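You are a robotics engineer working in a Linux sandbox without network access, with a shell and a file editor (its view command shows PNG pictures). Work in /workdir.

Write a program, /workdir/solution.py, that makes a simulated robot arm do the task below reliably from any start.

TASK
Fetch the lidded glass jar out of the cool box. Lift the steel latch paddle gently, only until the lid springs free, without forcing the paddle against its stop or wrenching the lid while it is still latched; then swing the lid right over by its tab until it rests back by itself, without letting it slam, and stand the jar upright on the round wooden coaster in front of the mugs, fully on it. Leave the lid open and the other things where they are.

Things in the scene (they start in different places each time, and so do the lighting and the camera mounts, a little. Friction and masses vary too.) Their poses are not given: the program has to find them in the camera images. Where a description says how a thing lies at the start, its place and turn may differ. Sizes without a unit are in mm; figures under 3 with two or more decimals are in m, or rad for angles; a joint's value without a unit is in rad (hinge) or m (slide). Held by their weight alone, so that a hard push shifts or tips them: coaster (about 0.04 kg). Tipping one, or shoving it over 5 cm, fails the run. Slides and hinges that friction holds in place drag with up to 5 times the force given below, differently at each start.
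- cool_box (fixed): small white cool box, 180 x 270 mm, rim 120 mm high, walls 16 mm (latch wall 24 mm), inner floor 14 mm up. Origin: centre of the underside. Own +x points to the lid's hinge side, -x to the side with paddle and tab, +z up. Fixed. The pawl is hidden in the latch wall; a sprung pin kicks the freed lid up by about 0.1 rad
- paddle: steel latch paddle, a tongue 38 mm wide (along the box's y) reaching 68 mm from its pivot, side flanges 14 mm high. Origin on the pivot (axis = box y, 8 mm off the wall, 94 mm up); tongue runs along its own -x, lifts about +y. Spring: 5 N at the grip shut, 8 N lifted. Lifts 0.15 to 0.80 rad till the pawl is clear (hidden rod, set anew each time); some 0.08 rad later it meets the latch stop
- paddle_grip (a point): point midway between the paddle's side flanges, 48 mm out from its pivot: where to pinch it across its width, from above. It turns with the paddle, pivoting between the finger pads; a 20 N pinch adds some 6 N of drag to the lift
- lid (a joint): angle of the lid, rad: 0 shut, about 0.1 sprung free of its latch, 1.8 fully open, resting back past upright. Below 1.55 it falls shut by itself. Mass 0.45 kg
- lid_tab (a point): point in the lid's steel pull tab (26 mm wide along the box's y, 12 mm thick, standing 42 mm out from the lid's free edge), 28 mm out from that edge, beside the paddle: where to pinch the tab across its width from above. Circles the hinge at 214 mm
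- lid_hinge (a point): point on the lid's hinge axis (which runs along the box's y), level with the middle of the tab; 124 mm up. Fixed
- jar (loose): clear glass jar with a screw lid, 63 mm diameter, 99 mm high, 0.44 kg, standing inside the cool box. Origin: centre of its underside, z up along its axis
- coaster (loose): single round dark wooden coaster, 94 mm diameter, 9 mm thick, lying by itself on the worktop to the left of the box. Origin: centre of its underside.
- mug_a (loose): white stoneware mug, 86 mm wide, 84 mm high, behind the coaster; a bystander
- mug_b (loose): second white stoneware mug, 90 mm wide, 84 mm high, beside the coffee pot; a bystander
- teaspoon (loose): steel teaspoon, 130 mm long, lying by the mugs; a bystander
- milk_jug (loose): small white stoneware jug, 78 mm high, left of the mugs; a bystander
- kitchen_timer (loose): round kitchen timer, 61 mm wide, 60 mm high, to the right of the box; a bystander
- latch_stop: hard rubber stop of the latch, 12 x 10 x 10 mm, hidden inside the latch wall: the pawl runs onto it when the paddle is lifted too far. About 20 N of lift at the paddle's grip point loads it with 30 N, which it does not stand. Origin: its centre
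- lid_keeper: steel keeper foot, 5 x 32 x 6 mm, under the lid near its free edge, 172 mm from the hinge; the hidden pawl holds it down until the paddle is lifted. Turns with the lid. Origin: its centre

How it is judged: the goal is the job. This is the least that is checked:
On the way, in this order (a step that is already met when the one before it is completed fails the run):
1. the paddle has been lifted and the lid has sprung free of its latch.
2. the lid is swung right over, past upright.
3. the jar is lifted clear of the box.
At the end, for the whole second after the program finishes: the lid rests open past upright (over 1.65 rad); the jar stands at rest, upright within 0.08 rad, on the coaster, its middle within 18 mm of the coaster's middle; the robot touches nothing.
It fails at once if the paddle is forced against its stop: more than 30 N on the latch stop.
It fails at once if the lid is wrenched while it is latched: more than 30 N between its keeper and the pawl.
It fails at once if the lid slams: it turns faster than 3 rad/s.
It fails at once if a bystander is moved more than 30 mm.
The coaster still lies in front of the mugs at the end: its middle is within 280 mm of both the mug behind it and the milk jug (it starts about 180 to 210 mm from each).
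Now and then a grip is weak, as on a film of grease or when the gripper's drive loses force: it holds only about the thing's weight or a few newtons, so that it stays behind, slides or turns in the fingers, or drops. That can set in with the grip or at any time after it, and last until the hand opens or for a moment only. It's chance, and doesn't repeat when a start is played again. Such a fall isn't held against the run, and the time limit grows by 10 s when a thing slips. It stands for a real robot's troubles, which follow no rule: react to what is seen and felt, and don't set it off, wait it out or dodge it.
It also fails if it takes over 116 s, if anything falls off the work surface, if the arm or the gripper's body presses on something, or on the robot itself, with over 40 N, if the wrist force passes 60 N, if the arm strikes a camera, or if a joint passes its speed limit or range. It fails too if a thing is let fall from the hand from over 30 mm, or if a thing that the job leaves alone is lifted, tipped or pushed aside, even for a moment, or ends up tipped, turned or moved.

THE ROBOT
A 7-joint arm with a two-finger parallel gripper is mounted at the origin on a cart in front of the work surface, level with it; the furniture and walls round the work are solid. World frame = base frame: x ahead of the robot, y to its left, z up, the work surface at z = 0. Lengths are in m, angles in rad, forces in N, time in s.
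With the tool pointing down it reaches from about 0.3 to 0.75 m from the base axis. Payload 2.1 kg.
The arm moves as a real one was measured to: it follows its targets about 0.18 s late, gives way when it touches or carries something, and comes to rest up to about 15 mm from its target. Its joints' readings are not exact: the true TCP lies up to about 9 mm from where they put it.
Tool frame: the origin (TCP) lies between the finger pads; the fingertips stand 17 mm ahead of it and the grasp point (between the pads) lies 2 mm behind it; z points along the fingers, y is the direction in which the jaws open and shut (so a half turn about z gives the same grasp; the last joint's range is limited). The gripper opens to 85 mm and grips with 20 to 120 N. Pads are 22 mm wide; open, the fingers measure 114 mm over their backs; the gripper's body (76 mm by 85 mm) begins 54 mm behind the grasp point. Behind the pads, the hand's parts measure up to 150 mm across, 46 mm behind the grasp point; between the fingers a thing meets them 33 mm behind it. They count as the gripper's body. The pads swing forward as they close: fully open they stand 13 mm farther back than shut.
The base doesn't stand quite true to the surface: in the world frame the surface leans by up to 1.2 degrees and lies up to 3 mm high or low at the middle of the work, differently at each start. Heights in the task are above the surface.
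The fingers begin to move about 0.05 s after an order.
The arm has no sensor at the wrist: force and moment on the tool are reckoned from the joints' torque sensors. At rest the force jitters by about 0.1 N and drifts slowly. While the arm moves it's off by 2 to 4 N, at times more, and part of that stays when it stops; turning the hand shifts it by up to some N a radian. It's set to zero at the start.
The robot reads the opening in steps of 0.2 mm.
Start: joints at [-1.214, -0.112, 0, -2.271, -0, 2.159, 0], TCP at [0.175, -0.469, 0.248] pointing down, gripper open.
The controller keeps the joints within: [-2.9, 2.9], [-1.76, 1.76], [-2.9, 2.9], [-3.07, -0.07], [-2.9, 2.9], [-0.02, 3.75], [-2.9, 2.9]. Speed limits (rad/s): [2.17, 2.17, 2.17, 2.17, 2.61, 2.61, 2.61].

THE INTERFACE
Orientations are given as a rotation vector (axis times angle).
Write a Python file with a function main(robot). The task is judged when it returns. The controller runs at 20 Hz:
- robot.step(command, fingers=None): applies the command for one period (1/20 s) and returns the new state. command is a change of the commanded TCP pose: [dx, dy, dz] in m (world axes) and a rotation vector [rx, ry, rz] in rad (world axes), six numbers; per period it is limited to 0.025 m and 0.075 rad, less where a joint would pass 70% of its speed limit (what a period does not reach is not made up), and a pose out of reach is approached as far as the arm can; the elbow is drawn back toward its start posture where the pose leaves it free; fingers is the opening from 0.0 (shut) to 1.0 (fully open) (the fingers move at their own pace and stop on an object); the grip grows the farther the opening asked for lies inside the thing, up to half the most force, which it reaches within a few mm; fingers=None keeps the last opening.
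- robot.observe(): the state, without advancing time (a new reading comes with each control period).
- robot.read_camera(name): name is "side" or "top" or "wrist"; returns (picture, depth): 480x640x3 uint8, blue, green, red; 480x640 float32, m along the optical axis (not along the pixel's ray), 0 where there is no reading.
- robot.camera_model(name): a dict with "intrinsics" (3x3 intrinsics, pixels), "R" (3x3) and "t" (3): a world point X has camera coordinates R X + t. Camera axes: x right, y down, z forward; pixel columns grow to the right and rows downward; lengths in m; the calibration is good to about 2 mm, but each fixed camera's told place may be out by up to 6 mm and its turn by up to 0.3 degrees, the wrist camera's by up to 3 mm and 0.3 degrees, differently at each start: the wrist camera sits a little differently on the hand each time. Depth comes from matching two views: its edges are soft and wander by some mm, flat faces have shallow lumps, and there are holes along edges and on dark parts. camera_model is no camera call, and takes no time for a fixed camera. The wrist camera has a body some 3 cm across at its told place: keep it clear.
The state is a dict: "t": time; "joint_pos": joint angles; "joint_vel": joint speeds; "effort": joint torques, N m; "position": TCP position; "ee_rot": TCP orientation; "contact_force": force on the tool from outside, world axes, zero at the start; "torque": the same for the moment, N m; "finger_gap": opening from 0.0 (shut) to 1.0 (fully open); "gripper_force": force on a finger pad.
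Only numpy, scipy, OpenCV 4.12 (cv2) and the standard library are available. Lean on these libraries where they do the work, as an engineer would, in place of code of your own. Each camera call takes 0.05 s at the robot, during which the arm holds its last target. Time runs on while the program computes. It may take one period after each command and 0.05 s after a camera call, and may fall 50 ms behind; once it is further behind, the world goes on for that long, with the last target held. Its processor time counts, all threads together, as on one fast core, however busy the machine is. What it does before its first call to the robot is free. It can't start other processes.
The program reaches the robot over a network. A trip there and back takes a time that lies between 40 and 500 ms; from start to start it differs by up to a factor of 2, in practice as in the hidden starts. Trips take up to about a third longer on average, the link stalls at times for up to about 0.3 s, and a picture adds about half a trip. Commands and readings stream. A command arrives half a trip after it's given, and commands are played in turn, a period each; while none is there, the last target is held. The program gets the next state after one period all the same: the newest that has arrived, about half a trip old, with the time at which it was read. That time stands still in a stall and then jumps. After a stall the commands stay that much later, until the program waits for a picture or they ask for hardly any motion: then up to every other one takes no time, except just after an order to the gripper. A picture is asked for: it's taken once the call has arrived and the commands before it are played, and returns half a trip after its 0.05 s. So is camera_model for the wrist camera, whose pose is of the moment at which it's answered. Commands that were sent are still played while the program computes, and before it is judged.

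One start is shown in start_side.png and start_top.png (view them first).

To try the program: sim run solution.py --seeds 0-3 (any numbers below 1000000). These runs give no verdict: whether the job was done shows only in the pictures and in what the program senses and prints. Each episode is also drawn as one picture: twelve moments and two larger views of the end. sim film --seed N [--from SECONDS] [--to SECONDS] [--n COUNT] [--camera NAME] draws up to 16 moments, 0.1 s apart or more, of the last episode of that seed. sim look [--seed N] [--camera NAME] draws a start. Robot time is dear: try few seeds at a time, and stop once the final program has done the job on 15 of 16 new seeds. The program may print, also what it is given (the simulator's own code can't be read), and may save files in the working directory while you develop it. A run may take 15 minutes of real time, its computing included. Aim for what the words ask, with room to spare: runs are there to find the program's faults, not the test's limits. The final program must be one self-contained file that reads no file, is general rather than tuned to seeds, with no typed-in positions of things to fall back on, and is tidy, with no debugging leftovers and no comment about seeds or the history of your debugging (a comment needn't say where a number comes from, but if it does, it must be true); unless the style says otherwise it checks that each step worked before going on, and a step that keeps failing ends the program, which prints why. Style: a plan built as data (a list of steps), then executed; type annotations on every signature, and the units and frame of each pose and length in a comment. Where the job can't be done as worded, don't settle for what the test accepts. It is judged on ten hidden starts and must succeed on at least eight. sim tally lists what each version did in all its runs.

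View /workdir/start_side.png

View /workdir/start_top.png

```bash
cd /workdir; ls -la; sim --help; sim run --help; sim film --help; sim look --help; nproc; python3 -V
```

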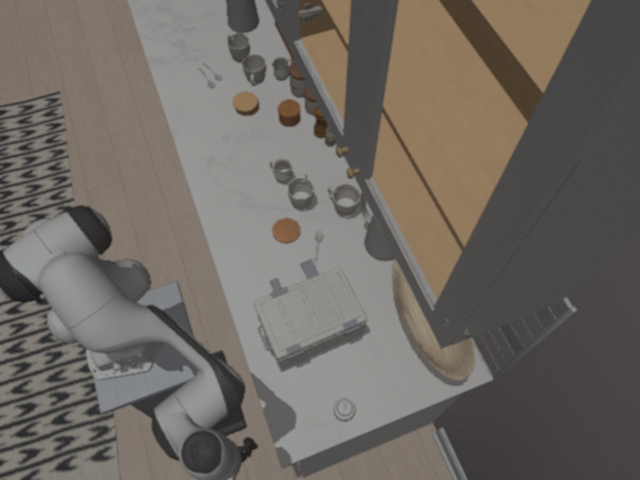

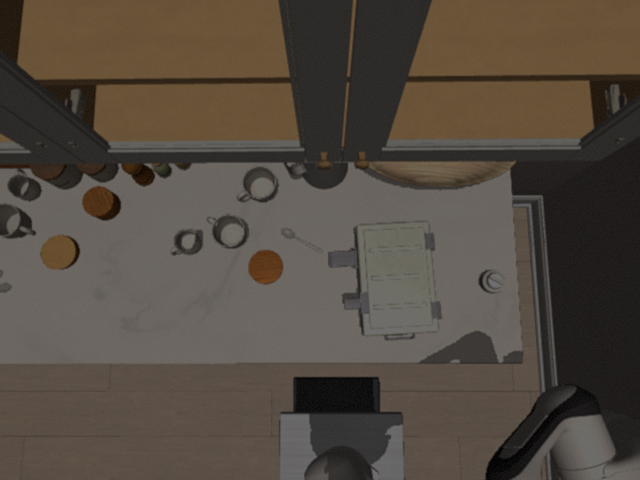

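```text
total 856
drwxr-xr-x  3 agent agent   4096 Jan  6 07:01 .
drwxr-xr-x 23 root  root    4096 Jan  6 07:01 ..
drwxr-xr-x  2 agent agent   4096 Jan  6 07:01 pics
-rw-r--r--  1 agent agent 439585 Jan  1  1970 start_side.png
-rw-r--r--  1 agent agent 421128 Jan  1  1970 start_top.png
usage: sim [-h] {run,look,film,tally} ...

positional arguments:
  {run,look,film,tally}

options:
  -h, --help            show this help message and exit
usage: sim run [-h] [--seeds SEEDS] [--film] program

positional arguments:
  program

options:
  -h, --help     show this help message and exit
  --seeds SEEDS
  --film
usage: sim film [-h] [--seed SEED] [--from START] [--to STOP] [--n N]
                [--camera CAMERA]

options:
  -h, --help       show this help message and exit
  --seed SEED
  --from START
  --to STOP
  --n N
  --camera CAMERA
usage: sim look [-h] [--seed SEED] [--camera CAMERA]

options:
  -h, --help       show this help message and exit
  --seed SEED
  --camera CAMERA
4
Python 3.13.15
```

```bash
cd /workdir; mkdir -p dev; cat > dev/cap.py <<'E'
import numpy as np, pickle, time, os
def main(robot):
    s=robot.observe(); print(s)
    d={}
    for n in ("top","side","wrist"):
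        d[n]=(robot.read_camera(n),robot.camera_model(n)); print(n,d[n][1], robot.observe()['t'])
        m=d[n][1]; print('pos',-np.array(m['R']).T@np.array(m['t']))
    d['s']=robot.observe()
    k=len([f for f in os.listdir('/workdir/dev') if f.startswith('cap_')])
    pickle.dump(d,open(f'/workdir/dev/cap_{k}_{os.getpid()}.pkl','wb'))
E
time sim run dev/cap.py --seeds 0-2; ls dev pics; sim look --seed 1 --camera wrist; sim tally
```

```text
seed 0: ran (2.74 s)
  peaks (forces smoothed over 0.04 s; joint_speed as a share of its limit): {'wrist_N': 0.11, 'joint_speed': 0.0}
  printed:
    {'t': 0.0, 'joint_pos': array([-1.21400667e+00, -1.12669691e-01,  1.21050143e-04, -2.26994053e+00,
           -1.00261645e-07,  2.15916334e+00,  1.26698870e-05]), 'joint_vel': array([-9.04901826e-04, -6.10323146e-04, -9.32733735e-04,  1.63124135e-05,
            3.90224236e-04,  1.27718445e-03, -3.33129363e-05]), 'effort': array([ -0.13865091, -25.7385925 ,  -0.1970743 ,  22.28036275,
             0.58131353,   2.40985056,   0.1930997 ]), 'position': array([ 0.17484193, -0.46890045,  0.24923661]), 'ee_rot': array([ 2.57958163e+00, -1.79123020e+00,  2.42868769e-03]), 'contact_force': array([0., 0., 0.]), 'torque': array([-0.00227379, -0.00147077, -0.00342014]), 'gripper_force': 0.0, 'finger_gap': 0.9992037470725995}
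    top {'intrinsics': array([[521.52591722,   0.        , 319.70452762],
           [  0.        , 521.52591722, 237.22140292],
           [  0.        ,   0.        ,   1.        ]]), 'R': array([[ 0.00259296, -0.99995811, -0.0087776 ],
           [-0.98438142, -0.00100724, -0.17604605],
           [ 0.17602983,  0.00909698, -0.9843428 ]]), 't': array([0.06129706, 0.61213204, 1.30955586])} 0.2667
    pos [0.37189157 0.04999805 1.39735335]
    side {'intrinsics': array([[539.12650404,   0.        , 325.02974413],
           [  0.        , 539.12650404, 244.60627754],
           [  0.        ,   0.        ,   1.        ]]), 'R': array([[ 0.91463371, -0.40385787, -0.01854743],
           [-0.36440241, -0.8036716 , -0.47044962],
           [ 0.17508873,  0.43704781, -0.88223191]]), 't': array([-0.51517726,  0.28879674,  1.59645056])} 0.6583
    pos [ 0.29691621 -0.67368587  1.53474874]
    wrist {'intrinsics': array([[334.01317977,   0.        , 320.33392273],
           [  0.        , 334.01317977, 238.35747658],
           [  0.        ,   0.        ,   1.        ]]), 'R': array([[ 9.36806280e-01,  3.49848530e-01, -2.00185859e-05],
           [ 3.35998294e-01, -8.99702891e-01,  2.78639292e-01],
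           [ 9.74635360e-02, -2.61037765e-01, -9.60395827e-01]]), 't': array([-0.02244281, -0.51690113,  0.24025105])} 1.3083
    pos [ 0.17128674 -0.39449126  0.37476462]
seed 1: ran (2.86 s)
  peaks (forces smoothed over 0.04 s; joint_speed as a share of its limit): {'wrist_N': 0.11, 'joint_speed': 0.0}
  printed:
    {'t': 0.0, 'joint_pos': array([-1.21399878e+00, -1.12667120e-01,  1.79308260e-06, -2.26995137e+00,
            2.18760287e-06,  2.15918426e+00, -3.52879416e-06]), 'joint_vel': array([-7.13420379e-04,  3.55234539e-05,  7.97585347e-04,  6.63625682e-04,
            2.79032332e-04,  1.18598117e-03,  8.03259549e-04]), 'effort': array([  0.39860737, -25.84725803,   0.4031689 ,  22.26697263,
             0.61299107,   2.40838322,   0.18929204]), 'position': array([ 0.17479179, -0.46892008,  0.24923226]), 'ee_rot': array([ 2.57950264e+00, -1.79135828e+00,  2.45198967e-03]), 'contact_force': array([0., 0., 0.]), 'torque': array([ 0.00337502, -0.0077219 ,  0.0022846 ]), 'gripper_force': 0.0, 'finger_gap': 0.9992037470725995}
    top {'intrinsics': array([[521.52591722,   0.        , 319.70452762],
           [  0.        , 521.52591722, 237.22140292],
           [  0.        ,   0.        ,   1.        ]]), 'R': array([[-0.01902235, -0.99980531,  0.00524342],
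           [-0.99055886,  0.0181338 , -0.13588347],
           [ 0.13576193, -0.00777874, -0.99071095]]), 't': array([0.05656814, 0.57881811, 1.32731506])} 0.2917
    pos [0.39423061 0.0563858  1.39334077]
    side {'intrinsics': array([[539.12650404,   0.        , 325.02974413],
           [  0.        , 539.12650404, 244.60627754],
           [  0.        ,   0.        ,   1.        ]]), 'R': array([[ 0.92437135, -0.38094417, -0.02047313],
           [-0.35122821, -0.82886167, -0.43546192],
           [ 0.14891729,  0.40971926, -0.89997432]]), 't': array([-0.52965154,  0.26361154,  1.62691755])} 0.6583
    pos [ 0.33990636 -0.64984963  1.56813317]
    wrist {'intrinsics': array([[334.01317977,   0.        , 320.33392273],
           [  0.        , 334.01317977, 238.35747658],
           [  0.        ,   0.        ,   1.        ]]), 'R': array([[ 9.36843804e-01,  3.49748034e-01, -7.96544425e-06],
           [ 3.35898454e-01, -8.99739629e-01,  2.78641037e-01],
           [ 9.74469880e-02, -2.61045805e-01, -9.60395321e-01]]), 't': array([-0.02244695, -0.51690114,  0.24025219])} 1.4417
    pos [ 0.17124373 -0.39450884  0.37476677]
seed 2: ran (2.49 s)
  peaks (forces smoothed over 0.04 s; joint_speed as a share of its limit): {'wrist_N': 0.15, 'joint_speed': 0.0}
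  printed:
    {'t': 0.0, 'joint_pos': array([-1.21398796e+00, -1.12660899e-01,  1.49278176e-04, -2.26994074e+00,
           -6.64819808e-06,  2.15919126e+00,  2.07177550e-06]), 'joint_vel': array([ 0.00047706,  0.00060524,  0.00015446,  0.00042156,  0.00073974,
           -0.00023489, -0.00026335]), 'effort': array([ -0.26565746, -25.70420743,  -0.37052092,  22.29011069,
             0.59023572,   2.41514203,   0.1571866 ]), 'position': array([ 0.17486485, -0.46889887,  0.24923459]), 'ee_rot': array([ 2.57962158e+00, -1.79114134e+00,  2.44538788e-03]), 'contact_force': array([0., 0., 0.]), 'torque': array([ 0.00084999,  0.00443444, -0.00241516]), 'gripper_force': 0.0, 'finger_gap': 0.9992037470725995}
    top {'intrinsics': array([[521.52591722,   0.        , 319.70452762],
           [  0.        , 521.52591722, 237.22140292],
           [  0.        ,   0.        ,   1.        ]]), 'R': array([[-0.02899922, -0.99934246, -0.02176452],
           [-0.98407899,  0.03236238, -0.17476045],
           [ 0.17534988,  0.01635009, -0.9843704 ]]), 't': array([0.06870893, 0.59364745, 1.33289573])} 0.2583
    pos [0.35246538 0.02765894 1.41730462]
    side {'intrinsics': array([[539.12650404,   0.        , 325.02974413],
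           [  0.        , 539.12650404, 244.60627754],
           [  0.        ,   0.        ,   1.        ]]), 'R': array([[ 0.9231565 , -0.3842925 , -0.01006734],
           [-0.34038739, -0.80495516, -0.48598726],
           [ 0.1786575 ,  0.45206909, -0.87390791]]), 't': array([-0.53452287,  0.31251911,  1.60221679])} 0.5667
    pos [ 0.31357778 -0.67816195  1.54668901]
    wrist {'intrinsics': array([[334.01317977,   0.        , 320.33392273],
           [  0.        , 334.01317977, 238.35747658],
           [  0.        ,   0.        ,   1.        ]]), 'R': array([[ 9.36794365e-01,  3.49880434e-01, -2.38657765e-05],
           [ 3.36029973e-01, -8.99691166e-01,  2.78638946e-01],
           [ 9.74688436e-02, -2.61035414e-01, -9.60395927e-01]]), 't': array([-0.02243903, -0.51690199,  0.24025116])} 1.0917
    pos [ 0.17129831 -0.39448712  0.37476472]
3 run
dev:
cap.py
cap_0_864.pkl
cap_1_863.pkl
cap_2_867.pkl

pics:
picture: /workdir/pics/look_1.png
version 1, dev/cap.py: 3 runs, on seeds 0-2; peak wrist force 0 N, highest fall 0 mm, largest shift of a thing to be left alone 0 mm
The program as it stands hasn't run.

real	0m10.684s
user	0m0.031s
sys	0m0.004s
```

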